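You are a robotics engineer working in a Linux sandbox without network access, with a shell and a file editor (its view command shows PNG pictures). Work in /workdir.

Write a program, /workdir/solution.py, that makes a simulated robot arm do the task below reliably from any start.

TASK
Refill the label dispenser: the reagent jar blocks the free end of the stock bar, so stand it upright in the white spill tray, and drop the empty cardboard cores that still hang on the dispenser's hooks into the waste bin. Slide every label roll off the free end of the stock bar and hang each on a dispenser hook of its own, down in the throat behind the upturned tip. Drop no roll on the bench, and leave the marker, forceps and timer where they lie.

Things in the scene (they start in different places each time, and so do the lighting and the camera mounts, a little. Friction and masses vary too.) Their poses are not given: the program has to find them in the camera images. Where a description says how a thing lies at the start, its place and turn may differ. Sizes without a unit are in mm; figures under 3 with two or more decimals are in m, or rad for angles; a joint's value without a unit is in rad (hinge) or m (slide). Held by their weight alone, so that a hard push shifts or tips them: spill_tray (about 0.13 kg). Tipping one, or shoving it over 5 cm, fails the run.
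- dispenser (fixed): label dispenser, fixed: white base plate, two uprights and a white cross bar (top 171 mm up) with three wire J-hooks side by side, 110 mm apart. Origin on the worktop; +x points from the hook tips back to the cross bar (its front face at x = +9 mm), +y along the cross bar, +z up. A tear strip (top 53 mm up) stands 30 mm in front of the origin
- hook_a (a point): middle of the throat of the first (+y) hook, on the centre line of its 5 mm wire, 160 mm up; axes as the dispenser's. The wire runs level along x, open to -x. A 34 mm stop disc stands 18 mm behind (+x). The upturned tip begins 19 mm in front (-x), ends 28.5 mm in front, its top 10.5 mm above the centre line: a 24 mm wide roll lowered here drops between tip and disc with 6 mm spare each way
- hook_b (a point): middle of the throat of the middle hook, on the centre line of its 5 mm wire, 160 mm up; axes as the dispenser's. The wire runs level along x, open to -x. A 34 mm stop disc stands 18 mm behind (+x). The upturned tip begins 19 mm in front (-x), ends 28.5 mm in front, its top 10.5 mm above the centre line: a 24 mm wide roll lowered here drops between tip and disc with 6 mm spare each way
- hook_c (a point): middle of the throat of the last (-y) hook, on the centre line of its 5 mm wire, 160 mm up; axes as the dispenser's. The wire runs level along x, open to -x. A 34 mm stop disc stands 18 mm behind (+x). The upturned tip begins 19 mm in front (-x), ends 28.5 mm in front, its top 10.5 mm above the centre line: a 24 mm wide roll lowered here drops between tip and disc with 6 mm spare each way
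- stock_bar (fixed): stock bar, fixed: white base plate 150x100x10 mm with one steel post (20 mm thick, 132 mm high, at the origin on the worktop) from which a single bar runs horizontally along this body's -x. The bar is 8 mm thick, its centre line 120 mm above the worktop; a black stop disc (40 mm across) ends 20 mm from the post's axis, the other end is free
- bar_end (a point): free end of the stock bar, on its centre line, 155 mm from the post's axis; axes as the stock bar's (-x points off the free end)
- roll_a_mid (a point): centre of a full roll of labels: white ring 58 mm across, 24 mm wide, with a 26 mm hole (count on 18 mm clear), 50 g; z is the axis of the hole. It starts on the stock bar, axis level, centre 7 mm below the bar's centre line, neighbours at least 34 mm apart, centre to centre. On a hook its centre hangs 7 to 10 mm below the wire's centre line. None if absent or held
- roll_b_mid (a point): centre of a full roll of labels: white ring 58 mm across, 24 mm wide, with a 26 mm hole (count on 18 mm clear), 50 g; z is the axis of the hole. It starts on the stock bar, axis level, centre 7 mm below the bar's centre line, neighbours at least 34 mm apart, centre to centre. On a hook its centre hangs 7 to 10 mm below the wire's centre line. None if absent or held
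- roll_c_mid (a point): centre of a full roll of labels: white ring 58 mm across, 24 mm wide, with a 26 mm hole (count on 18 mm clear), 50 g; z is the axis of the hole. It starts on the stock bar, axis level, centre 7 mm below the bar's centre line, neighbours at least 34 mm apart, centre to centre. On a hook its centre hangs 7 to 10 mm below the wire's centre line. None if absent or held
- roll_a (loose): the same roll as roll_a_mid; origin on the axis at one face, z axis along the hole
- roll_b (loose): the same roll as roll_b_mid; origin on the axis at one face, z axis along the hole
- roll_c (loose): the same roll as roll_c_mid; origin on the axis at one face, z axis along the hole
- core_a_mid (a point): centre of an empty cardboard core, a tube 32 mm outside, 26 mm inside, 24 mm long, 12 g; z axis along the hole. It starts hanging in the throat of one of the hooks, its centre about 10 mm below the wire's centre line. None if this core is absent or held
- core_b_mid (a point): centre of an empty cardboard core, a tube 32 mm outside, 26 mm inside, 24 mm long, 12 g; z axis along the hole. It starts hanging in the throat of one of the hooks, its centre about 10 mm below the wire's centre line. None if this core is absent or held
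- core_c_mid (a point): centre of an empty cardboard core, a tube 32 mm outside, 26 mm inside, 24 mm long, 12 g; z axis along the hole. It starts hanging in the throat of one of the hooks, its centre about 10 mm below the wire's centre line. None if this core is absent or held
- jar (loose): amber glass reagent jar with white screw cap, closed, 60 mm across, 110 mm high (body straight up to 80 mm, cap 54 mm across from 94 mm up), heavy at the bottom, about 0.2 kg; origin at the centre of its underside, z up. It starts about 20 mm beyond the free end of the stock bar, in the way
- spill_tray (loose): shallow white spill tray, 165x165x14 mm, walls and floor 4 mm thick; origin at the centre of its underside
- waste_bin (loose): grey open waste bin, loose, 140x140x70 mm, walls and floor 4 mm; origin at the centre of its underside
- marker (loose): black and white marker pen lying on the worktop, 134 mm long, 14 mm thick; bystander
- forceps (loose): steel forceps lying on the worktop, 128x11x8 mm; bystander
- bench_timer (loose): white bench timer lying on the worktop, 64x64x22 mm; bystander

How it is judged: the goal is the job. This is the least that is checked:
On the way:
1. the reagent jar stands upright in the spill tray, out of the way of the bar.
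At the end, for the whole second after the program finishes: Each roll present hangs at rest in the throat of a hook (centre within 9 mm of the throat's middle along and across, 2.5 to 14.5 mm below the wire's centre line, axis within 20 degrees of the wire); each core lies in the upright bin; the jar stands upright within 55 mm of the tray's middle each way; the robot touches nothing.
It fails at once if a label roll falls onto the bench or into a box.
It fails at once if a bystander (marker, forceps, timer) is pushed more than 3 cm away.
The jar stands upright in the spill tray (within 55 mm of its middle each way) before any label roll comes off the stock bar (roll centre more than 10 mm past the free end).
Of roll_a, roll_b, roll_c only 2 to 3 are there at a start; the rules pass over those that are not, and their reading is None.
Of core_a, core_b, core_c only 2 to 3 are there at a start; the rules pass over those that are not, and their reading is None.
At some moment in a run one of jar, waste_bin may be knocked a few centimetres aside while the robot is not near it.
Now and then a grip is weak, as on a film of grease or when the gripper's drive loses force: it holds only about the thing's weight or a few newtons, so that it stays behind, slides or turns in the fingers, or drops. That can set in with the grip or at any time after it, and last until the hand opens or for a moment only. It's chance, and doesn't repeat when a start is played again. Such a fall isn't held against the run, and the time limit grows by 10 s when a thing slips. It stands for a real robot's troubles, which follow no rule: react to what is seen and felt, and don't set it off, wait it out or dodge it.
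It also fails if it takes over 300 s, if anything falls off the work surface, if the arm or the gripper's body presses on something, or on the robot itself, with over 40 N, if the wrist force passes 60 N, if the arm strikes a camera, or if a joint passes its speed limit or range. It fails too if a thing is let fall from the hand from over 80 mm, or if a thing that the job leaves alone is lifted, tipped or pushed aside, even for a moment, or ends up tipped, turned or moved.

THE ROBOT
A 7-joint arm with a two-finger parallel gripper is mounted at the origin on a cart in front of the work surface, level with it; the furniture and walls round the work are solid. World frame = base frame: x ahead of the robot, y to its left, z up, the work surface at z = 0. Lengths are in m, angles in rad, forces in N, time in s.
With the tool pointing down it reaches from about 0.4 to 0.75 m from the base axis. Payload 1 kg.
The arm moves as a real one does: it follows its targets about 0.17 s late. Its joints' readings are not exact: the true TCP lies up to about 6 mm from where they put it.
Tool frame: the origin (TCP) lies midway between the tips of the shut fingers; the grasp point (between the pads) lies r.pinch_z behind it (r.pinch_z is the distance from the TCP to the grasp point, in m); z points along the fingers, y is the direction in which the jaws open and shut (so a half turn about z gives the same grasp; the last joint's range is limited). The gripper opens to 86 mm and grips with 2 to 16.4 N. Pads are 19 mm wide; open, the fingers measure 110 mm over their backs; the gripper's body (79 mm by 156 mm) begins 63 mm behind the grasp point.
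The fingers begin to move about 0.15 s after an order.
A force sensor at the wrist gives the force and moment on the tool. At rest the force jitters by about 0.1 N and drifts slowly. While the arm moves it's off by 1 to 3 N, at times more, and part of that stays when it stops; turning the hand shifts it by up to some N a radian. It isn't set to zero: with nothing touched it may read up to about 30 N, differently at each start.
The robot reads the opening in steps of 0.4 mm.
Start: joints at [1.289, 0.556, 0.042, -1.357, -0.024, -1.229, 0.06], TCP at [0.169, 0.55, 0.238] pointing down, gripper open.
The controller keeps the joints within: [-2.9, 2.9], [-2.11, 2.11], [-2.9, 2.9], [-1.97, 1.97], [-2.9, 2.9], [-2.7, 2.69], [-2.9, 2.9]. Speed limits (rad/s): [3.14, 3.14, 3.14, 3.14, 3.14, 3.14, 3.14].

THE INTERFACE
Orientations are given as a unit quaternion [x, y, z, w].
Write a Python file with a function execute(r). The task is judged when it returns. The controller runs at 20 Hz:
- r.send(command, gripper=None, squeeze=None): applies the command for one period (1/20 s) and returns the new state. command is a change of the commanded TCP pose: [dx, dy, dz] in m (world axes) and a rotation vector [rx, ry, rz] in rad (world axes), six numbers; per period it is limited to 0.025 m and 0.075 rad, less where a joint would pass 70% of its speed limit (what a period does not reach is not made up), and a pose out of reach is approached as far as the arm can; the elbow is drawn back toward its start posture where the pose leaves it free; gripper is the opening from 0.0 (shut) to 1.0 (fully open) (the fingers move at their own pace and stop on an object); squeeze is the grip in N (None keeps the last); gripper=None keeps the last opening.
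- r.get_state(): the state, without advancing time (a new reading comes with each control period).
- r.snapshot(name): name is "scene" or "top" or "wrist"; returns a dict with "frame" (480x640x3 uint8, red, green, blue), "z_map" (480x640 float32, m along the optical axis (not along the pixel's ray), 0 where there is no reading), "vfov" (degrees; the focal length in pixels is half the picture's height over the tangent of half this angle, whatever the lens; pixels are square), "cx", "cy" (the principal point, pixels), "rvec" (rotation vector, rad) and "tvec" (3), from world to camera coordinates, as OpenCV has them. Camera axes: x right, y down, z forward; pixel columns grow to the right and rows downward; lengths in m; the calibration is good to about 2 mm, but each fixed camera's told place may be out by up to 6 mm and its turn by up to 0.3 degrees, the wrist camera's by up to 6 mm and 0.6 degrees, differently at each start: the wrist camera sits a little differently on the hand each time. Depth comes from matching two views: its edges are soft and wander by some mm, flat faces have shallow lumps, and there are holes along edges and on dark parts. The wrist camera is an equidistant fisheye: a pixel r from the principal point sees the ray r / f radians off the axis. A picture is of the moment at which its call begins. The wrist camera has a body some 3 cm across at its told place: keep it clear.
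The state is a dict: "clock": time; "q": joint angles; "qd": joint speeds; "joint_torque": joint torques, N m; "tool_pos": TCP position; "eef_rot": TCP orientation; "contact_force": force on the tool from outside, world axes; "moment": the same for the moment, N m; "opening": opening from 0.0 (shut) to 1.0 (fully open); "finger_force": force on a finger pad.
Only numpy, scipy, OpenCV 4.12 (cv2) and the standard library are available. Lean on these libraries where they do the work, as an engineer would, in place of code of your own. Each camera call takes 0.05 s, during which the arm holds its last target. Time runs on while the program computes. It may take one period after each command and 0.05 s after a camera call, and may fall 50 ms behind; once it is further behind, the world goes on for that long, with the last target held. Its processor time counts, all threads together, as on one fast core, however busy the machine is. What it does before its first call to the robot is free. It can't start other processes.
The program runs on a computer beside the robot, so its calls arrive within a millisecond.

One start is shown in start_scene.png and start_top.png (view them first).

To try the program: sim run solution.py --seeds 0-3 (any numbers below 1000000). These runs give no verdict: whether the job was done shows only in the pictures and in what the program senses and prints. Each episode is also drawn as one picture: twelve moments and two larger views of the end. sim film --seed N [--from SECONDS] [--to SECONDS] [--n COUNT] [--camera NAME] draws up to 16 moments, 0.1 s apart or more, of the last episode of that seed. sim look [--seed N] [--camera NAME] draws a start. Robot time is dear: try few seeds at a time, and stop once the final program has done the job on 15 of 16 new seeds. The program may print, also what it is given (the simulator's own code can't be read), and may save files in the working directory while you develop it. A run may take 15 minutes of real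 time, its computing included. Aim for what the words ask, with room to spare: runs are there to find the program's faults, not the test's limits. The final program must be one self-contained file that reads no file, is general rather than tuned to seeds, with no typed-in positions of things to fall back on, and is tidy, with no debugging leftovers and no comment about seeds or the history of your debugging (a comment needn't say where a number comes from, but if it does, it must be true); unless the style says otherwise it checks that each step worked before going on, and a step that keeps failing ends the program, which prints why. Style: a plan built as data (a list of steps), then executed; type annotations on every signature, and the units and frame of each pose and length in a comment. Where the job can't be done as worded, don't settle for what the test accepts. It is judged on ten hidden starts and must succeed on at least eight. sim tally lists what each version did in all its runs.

View /workdir/start_scene.png

View /workdir/start_top.png

```bash
cd /workdir; ls -la; sim --help; sim run --help; sim look --help; sim film --help; nproc; python3 -c "import cv2,scipy,numpy;print(cv2.__version__,scipy.__version__,numpy.__version__)"; python3 -c "import matplotlib"
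```

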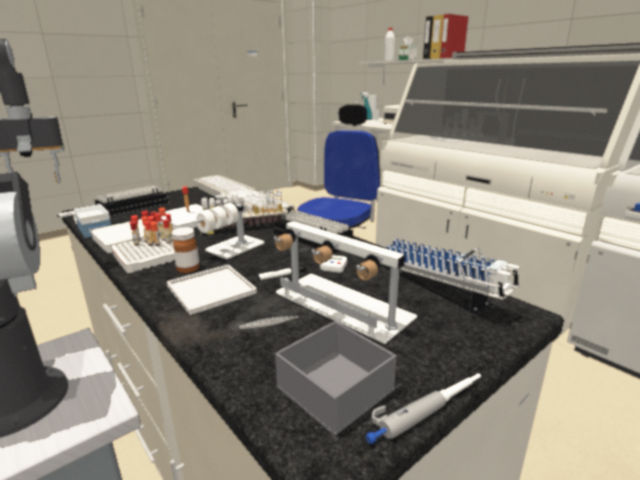

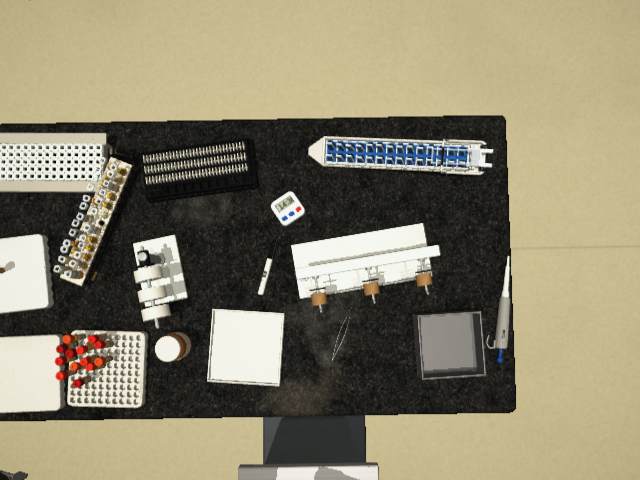

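```text
total 848
drwxr-xr-x  3 agent agent   4096 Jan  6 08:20 .
drwxr-xr-x 23 root  root    4096 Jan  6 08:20 ..
drwxr-xr-x  2 agent agent   4096 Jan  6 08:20 pics
-rw-r--r--  1 agent agent 404130 Jan  1  1970 start_scene.png
-rw-r--r--  1 agent agent 450405 Jan  1  1970 start_top.png
usage: sim [-h] {run,look,film,tally} ...

positional arguments:
  {run,look,film,tally}

options:
  -h, --help            show this help message and exit
usage: sim run [-h] [--seeds SEEDS] [--film] program

positional arguments:
  program

options:
  -h, --help     show this help message and exit
  --seeds SEEDS
  --film
usage: sim look [-h] [--seed SEED] [--camera CAMERA]

options:
  -h, --help       show this help message and exit
  --seed SEED
  --camera CAMERA
usage: sim film [-h] [--seed SEED] [--from START] [--to STOP] [--n N]
                [--camera CAMERA]

options:
  -h, --help       show this help message and exit
  --seed SEED
  --from START
  --to STOP
  --n N
  --camera CAMERA
4
4.12.0 1.16.1 2.3.5
Traceback (most recent call last):
  File "<string>", line 1, in <module>
    import matplotlib
ModuleNotFoundError: No module named 'matplotlib'
```

```bash
cd /workdir; for s in 1 2 3 4 5 6; do sim look --seed $s --camera top; done; sim look --seed 1 --camera wrist; sim look --seed 1; ls pics; sim tally
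```

```text
picture: /workdir/pics/look_1.png
picture: /workdir/pics/look_2.png
picture: /workdir/pics/look_3.png
picture: /workdir/pics/look_4.png
picture: /workdir/pics/look_5.png
picture: /workdir/pics/look_6.png
picture: /workdir/pics/look_7.png
picture: /workdir/pics/look_8.png
look_1.png
look_2.png
look_3.png
look_4.png
look_5.png
look_6.png
look_7.png
look_8.png
no runs yet
```

```bash
cd /workdir; python3 -c "
import cv2,numpy as np
im=[cv2.imread(f'pics/look_{i}.png') for i in range(1,9)]
print([i.shape for i in im])
cv2.imwrite('m.png',np.vstack([np.hstack(im[i:i+2]) for i in range(0,8,2)]))"
```

View /workdir/m.png

```text
[(480, 640, 3), (480, 640, 3), (480, 640, 3), (480, 640, 3), (480, 640, 3), (480, 640, 3), (480, 640, 3), (480, 640, 3)]
```

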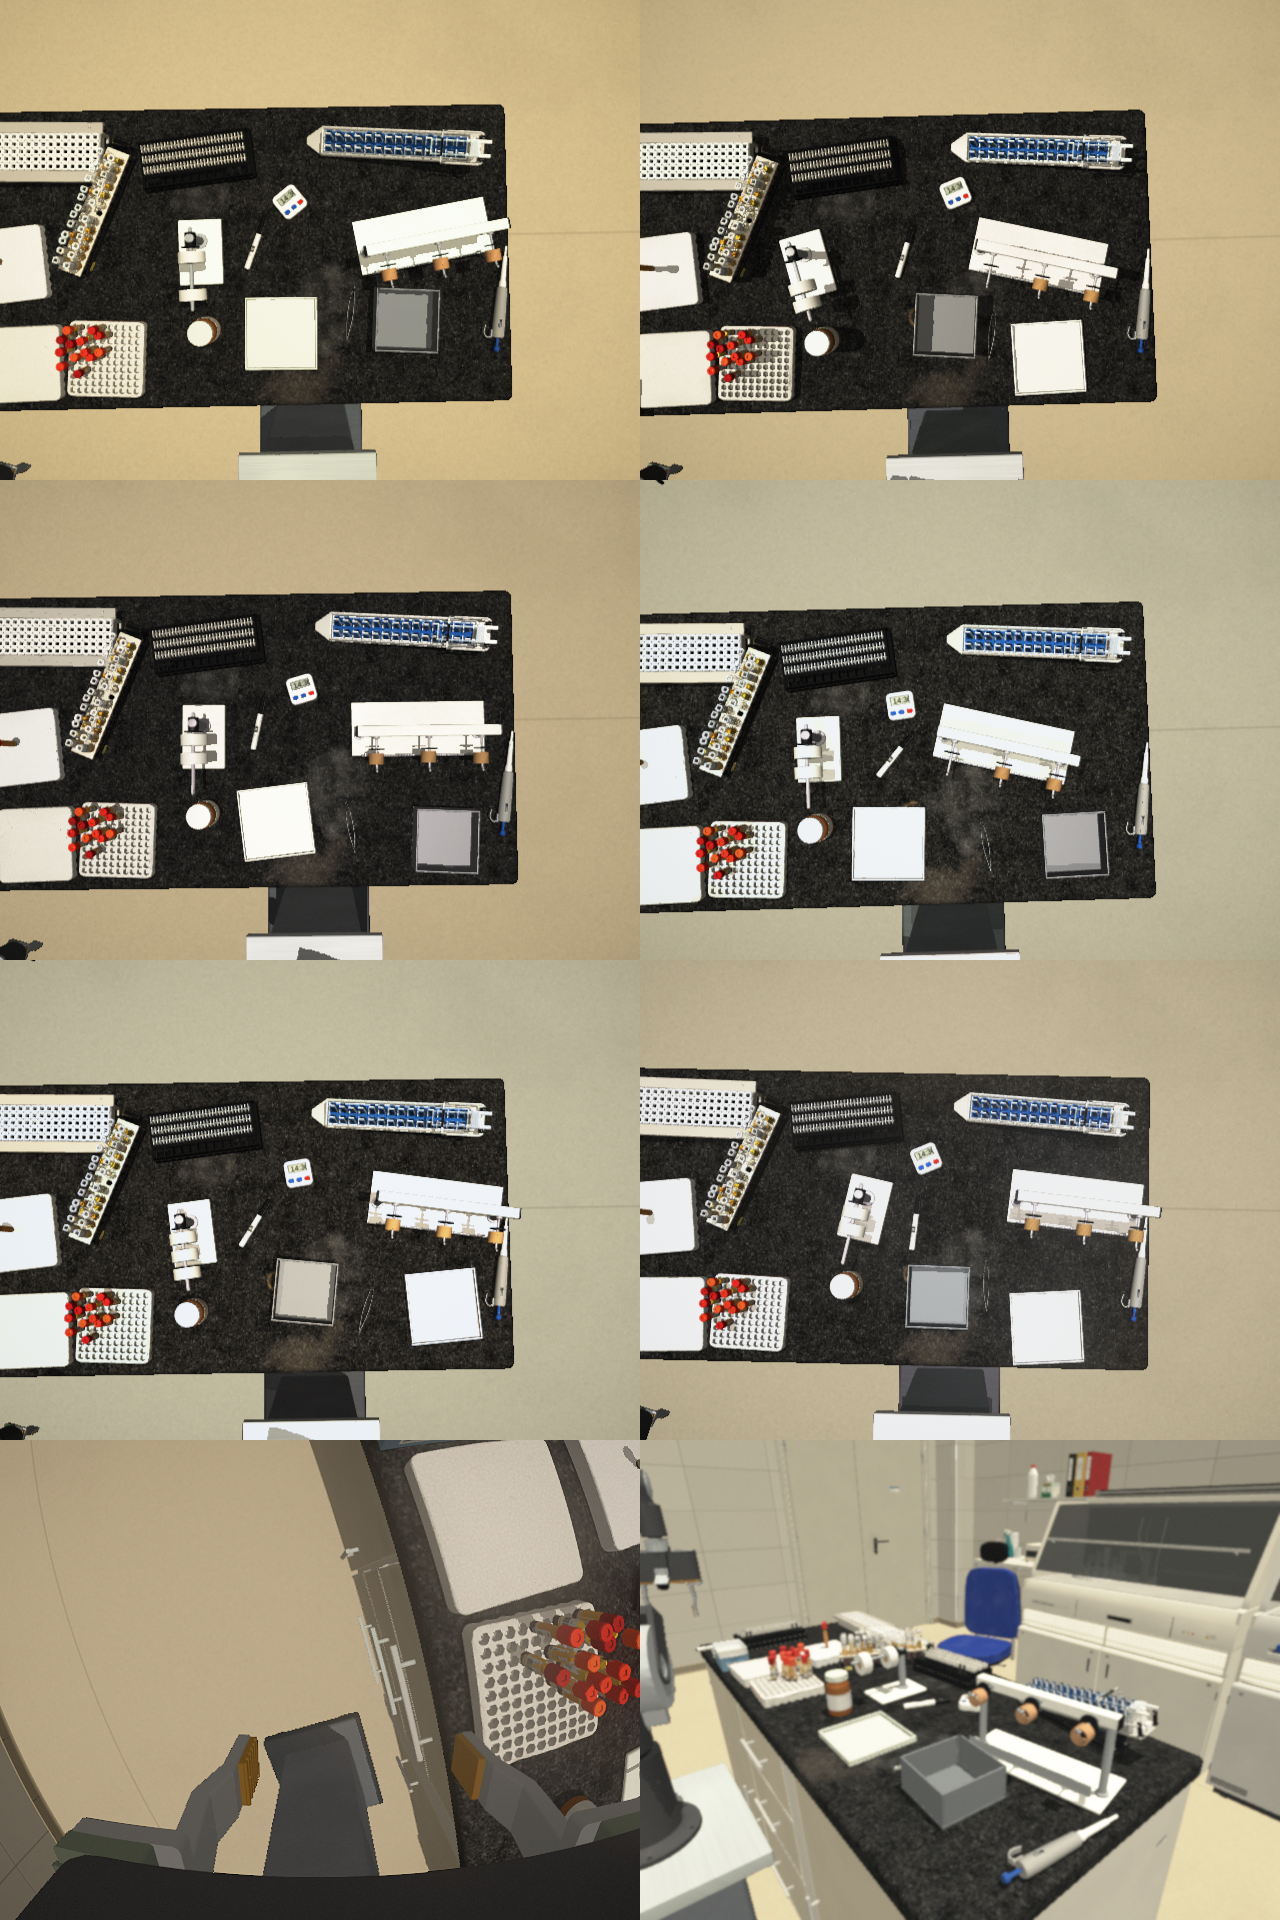

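```bash
cd /workdir; mkdir -p data; cat > probe.py <<'E'
import pickle, time, numpy as np, os
from scipy.spatial.transform import Rotation as R
def execute(r):
    d={'state':r.get_state(),'pinch':r.pinch_z}
    for n in ('top','scene','wrist'): d[n]=r.snapshot(n)
    d['top2']=r.snapshot('top')
    print(d['state'],r.pinch_z,[a for a in dir(r) if a[0]!='_'])
    for n in ('top','scene','wrist'): print(n,{k:v for k,v in d[n].items() if k not in('frame','z_map')})
    pickle.dump(d,open(f'/workdir/data/p_{time.time():.3f}.pkl','wb'))
E
sim run probe.py --seeds 1-6; ls data
```

```text
seed 1: ran (1.5 s)
  peaks (forces smoothed over 0.04 s; joint_speed as a share of its limit): {'wrist_N': 0.16, 'joint_speed': 0.0}
  printed:
    {'clock': 0.0, 'q': array([ 1.28849871,  0.55588055,  0.04352248, -1.36545889, -0.02163469,
           -1.22921137,  0.0602929 ]), 'qd': array([-0.00591592, -0.00052187, -0.00112   ,  0.00117453, -0.00011249,
            0.00186726,  0.00064605]), 'joint_torque': array([-1.28430698e-01, -3.99986349e+01, -1.63659503e+00,  9.07606772e+00,
           -5.73899009e-01, -8.85377731e-03,  6.20178930e-02]), 'tool_pos': array([0.16717239, 0.54643307, 0.23546157]), 'eef_rot': array([ 0.80428804,  0.59422319, -0.00408279,  0.00169519]), 'contact_force': array([  1.8093634 , -11.46262945,  -5.20888105]), 'moment': array([-0.13124831,  0.03167947, -0.12776381]), 'finger_force': 0.0, 'opening': 0.9988543371522095} 0.0115 ['Unreachable', 'get_state', 'pinch_z', 'send', 'snapshot']
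    top {'vfov': 42.583079968849326, 'cx': 321.6220685539679, 'cy': 256.8320901842054, 'rvec': array([ 2.18925463, -2.2317712 ,  0.03741905]), 'tvec': array([-0.02349056,  0.59774068,  1.40902562])}
    scene {'vfov': 60.09040800046254, 'cx': 316.1438994455708, 'cy': 242.0178849584131, 'rvec': array([ 1.87231228, -0.66995949,  0.44434669]), 'tvec': array([-0.50713039,  0.2507224 ,  0.67508732])}
    wrist {'vfov': 65.70646984690485, 'cx': 319.86166426680074, 'cy': 243.71550077479145, 'rvec': array([-2.84909358,  0.42768119,  0.06103141]), 'tvec': array([0.02199972, 0.5173107 , 0.53218609])}
seed 2: ran (1.5 s)
  peaks (forces smoothed over 0.04 s; joint_speed as a share of its limit): {'wrist_N': 0.16, 'joint_speed': 0.0}
  printed:
    {'clock': 0.0, 'q': array([ 1.28852488,  0.55588122,  0.04353499, -1.36544135, -0.02165585,
           -1.22919577,  0.06030586]), 'qd': array([-0.00337238,  0.00016516, -0.00194723, -0.00157046, -0.00032506,
            0.00098865,  0.00011377]), 'joint_torque': array([-1.38861682e-01, -4.00614463e+01, -1.73886980e+00,  8.99386246e+00,
           -6.16108754e-01, -3.04915981e-02, -1.09290580e-02]), 'tool_pos': array([0.16716142, 0.54645107, 0.23546712]), 'eef_rot': array([ 0.804279  ,  0.59423556, -0.00406588,  0.00168992]), 'contact_force': array([ -0.46682524,  -4.39643792, -17.32911564]), 'moment': array([ 0.13508934,  0.24626659, -0.06711182]), 'finger_force': 0.0, 'opening': 0.9988543371522095} 0.0115 ['Unreachable', 'get_state', 'pinch_z', 'send', 'snapshot']
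    top {'vfov': 42.583079968849326, 'cx': 321.6220685539679, 'cy': 256.8320901842054, 'rvec': array([ 2.16176363, -2.22660158,  0.05067135]), 'tvec': array([-0.01086092,  0.61681766,  1.42514628])}
    scene {'vfov': 60.09040800046254, 'cx': 316.1438994455708, 'cy': 242.0178849584131, 'rvec': array([ 1.88407015, -0.66360193,  0.44537173]), 'tvec': array([-0.50323065,  0.23537525,  0.70610813])}
    wrist {'vfov': 65.70646984690485, 'cx': 319.86166426680074, 'cy': 243.71550077479145, 'rvec': array([-2.84909358,  0.42768119,  0.06103141]), 'tvec': array([0.0219981 , 0.51730828, 0.53218795])}
seed 3: ran (1.5 s)
  peaks (forces smoothed over 0.04 s; joint_speed as a share of its limit): {'wrist_N': 0.16, 'joint_speed': 0.0}
  printed:
    {'clock': 0.0, 'q': array([ 1.28850602,  0.55587772,  0.04351556, -1.36544356, -0.02160852,
           -1.22922162,  0.060312  ]), 'qd': array([-0.00427121,  0.00050501, -0.00331897, -0.00116954, -0.0011593 ,
           -0.0004875 , -0.00011078]), 'joint_torque': array([-6.93869028e-02, -4.00322241e+01, -1.70314300e+00,  8.93136813e+00,
           -6.17887822e-01,  9.22717244e-03,  7.62996278e-02]), 'tool_pos': array([0.1671651 , 0.54643753, 0.23546751]), 'eef_rot': array([ 0.80429602,  0.5942124 , -0.00408646,  0.0016848 ]), 'contact_force': array([ 5.6819105 , -0.03446319,  0.50792849]), 'moment': array([ 0.00138144, -0.07776366, -0.04402441]), 'finger_force': 0.0, 'opening': 0.9988543371522095} 0.0115 ['Unreachable', 'get_state', 'pinch_z', 'send', 'snapshot']
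    top {'vfov': 42.583079968849326, 'cx': 321.6220685539679, 'cy': 256.8320901842054, 'rvec': array([ 2.18832772, -2.21602081,  0.03601442]), 'tvec': array([-0.02240754,  0.61100851,  1.4282511 ])}
    scene {'vfov': 60.09040800046254, 'cx': 316.1438994455708, 'cy': 242.0178849584131, 'rvec': array([ 1.88908622, -0.62135076,  0.45030876]), 'tvec': array([-0.49853251,  0.23667264,  0.7002577 ])}
    wrist {'vfov': 65.70646984690485, 'cx': 319.86166426680074, 'cy': 243.71550077479145, 'rvec': array([-2.84909358,  0.42768119,  0.06103141]), 'tvec': array([0.02199623, 0.51731084, 0.53218589])}
seed 4: ran (1.5 s)
  peaks (forces smoothed over 0.04 s; joint_speed as a share of its limit): {'wrist_N': 0.16, 'joint_speed': 0.0}
  printed:
    {'clock': 0.0, 'q': array([ 1.28850329,  0.55588137,  0.04352949, -1.36542796, -0.02163064,
           -1.22922294,  0.0602698 ]), 'qd': array([-4.94364714e-03, -1.21287149e-03, -3.76967930e-03,  9.09914904e-05,
           -4.98887352e-04,  2.15284475e-04, -1.15243707e-04]), 'joint_torque': array([-1.14304214e-01, -4.01168274e+01, -1.72814972e+00,  9.00641181e+00,
           -6.49017699e-01,  5.95957424e-02, -2.75063343e-02]), 'tool_pos': array([0.16716805, 0.54644494, 0.23547073]), 'eef_rot': array([ 0.80427867,  0.59423594, -0.00407799,  0.00168636]), 'contact_force': array([-14.12782115,  -1.17105479,  -4.27952819]), 'moment': array([ 0.01995915,  0.43833623, -0.15675928]), 'finger_force': 0.0, 'opening': 0.9988543371522095} 0.0115 ['Unreachable', 'get_state', 'pinch_z', 'send', 'snapshot']
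    top {'vfov': 42.583079968849326, 'cx': 321.6220685539679, 'cy': 256.8320901842054, 'rvec': array([ 2.16120882, -2.23321926,  0.06812181]), 'tvec': array([-0.01856535,  0.63758289,  1.38895706])}
    scene {'vfov': 60.09040800046254, 'cx': 316.1438994455708, 'cy': 242.0178849584131, 'rvec': array([ 1.90545467, -0.67780627,  0.44295892]), 'tvec': array([-0.50489359,  0.24501959,  0.69016476])}
    wrist {'vfov': 65.70646984690485, 'cx': 319.86166426680074, 'cy': 243.71550077479145, 'rvec': array([-2.84909358,  0.42768119,  0.06103141]), 'tvec': array([0.02200204, 0.5173111 , 0.53218586])}
seed 5: ran (1.5 s)
  peaks (forces smoothed over 0.04 s; joint_speed as a share of its limit): {'wrist_N': 0.16, 'joint_speed': 0.0}
  printed:
    {'clock': 0.0, 'q': array([ 1.28850749,  0.55586075,  0.04352444, -1.36547321, -0.02162694,
           -1.22924738,  0.06026391]), 'qd': array([-0.00529037, -0.00197458, -0.00245553, -0.00034196, -0.00040029,
           -0.00161154, -0.0011136 ]), 'joint_torque': array([ -0.08576203, -40.13344798,  -1.66543209,   8.89986998,
            -0.66136614,  -0.0474862 ,   0.09101478]), 'tool_pos': array([0.16716049, 0.54641953, 0.23546784]), 'eef_rot': array([ 0.80427693,  0.59423811, -0.00409693,  0.00170204]), 'contact_force': array([  2.77994313, -14.19244129,  -2.76775365]), 'moment': array([-0.82773583, -0.27585739,  0.59434161]), 'finger_force': 0.0, 'opening': 0.9988543371522095} 0.0115 ['Unreachable', 'get_state', 'pinch_z', 'send', 'snapshot']
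    top {'vfov': 42.583079968849326, 'cx': 321.6220685539679, 'cy': 256.8320901842054, 'rvec': array([ 2.17045629, -2.21387195,  0.06982222]), 'tvec': array([-0.02051656,  0.62198012,  1.41667969])}
    scene {'vfov': 60.09040800046254, 'cx': 316.1438994455708, 'cy': 242.0178849584131, 'rvec': array([ 1.84349039, -0.68318091,  0.45097272]), 'tvec': array([-0.49741958,  0.27253554,  0.66198828])}
    wrist {'vfov': 65.70646984690485, 'cx': 319.86166426680074, 'cy': 243.71550077479145, 'rvec': array([-2.84909358,  0.42768119,  0.06103141]), 'tvec': array([0.02199547, 0.51730821, 0.53218794])}
seed 6: ran (1.5 s)
  peaks (forces smoothed over 0.04 s; joint_speed as a share of its limit): {'wrist_N': 0.16, 'joint_speed': 0.0}
  printed:
    {'clock': 0.0, 'q': array([ 1.28847752,  0.55585756,  0.04352374, -1.3654519 , -0.02166231,
           -1.22919912,  0.06029755]), 'qd': array([-4.33227249e-03, -1.34767172e-03, -3.52864679e-03,  2.18358515e-04,
           -8.08831661e-04,  1.10081972e-04,  4.78258832e-05]), 'joint_torque': array([-5.62718411e-02, -4.00021809e+01, -1.66657167e+00,  9.00688466e+00,
           -6.91603829e-01,  4.58495638e-03,  1.42410629e-02]), 'tool_pos': array([0.16719328, 0.54643595, 0.23547807]), 'eef_rot': array([ 0.80429275,  0.594217  , -0.00405814,  0.00169173]), 'contact_force': array([-6.31540458, 16.03357426,  1.78884244]), 'moment': array([0.41878874, 0.1493044 , 0.14087643]), 'finger_force': 0.0, 'opening': 0.9988543371522095} 0.0115 ['Unreachable', 'get_state', 'pinch_z', 'send', 'snapshot']
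    top {'vfov': 42.583079968849326, 'cx': 321.6220685539679, 'cy': 256.8320901842054, 'rvec': array([ 2.22145667, -2.16915981,  0.04776239]), 'tvec': array([-0.05408351,  0.60968543,  1.4254771 ])}
    scene {'vfov': 60.09040800046254, 'cx': 316.1438994455708, 'cy': 242.0178849584131, 'rvec': array([ 1.8741864 , -0.68516024,  0.42975309]), 'tvec': array([-0.49630986,  0.27681822,  0.67960643])}
    wrist {'vfov': 65.70646984690485, 'cx': 319.86166426680074, 'cy': 243.71550077479145, 'rvec': array([-2.84909358,  0.42768119,  0.06103141]), 'tvec': array([0.02199887, 0.51731117, 0.5321857 ])}
6 run
p_1799223814.389.pkl
p_1799223815.775.pkl
p_1799223816.132.pkl
p_1799223819.659.pkl
p_1799223825.714.pkl
p_1799223827.872.pkl
```

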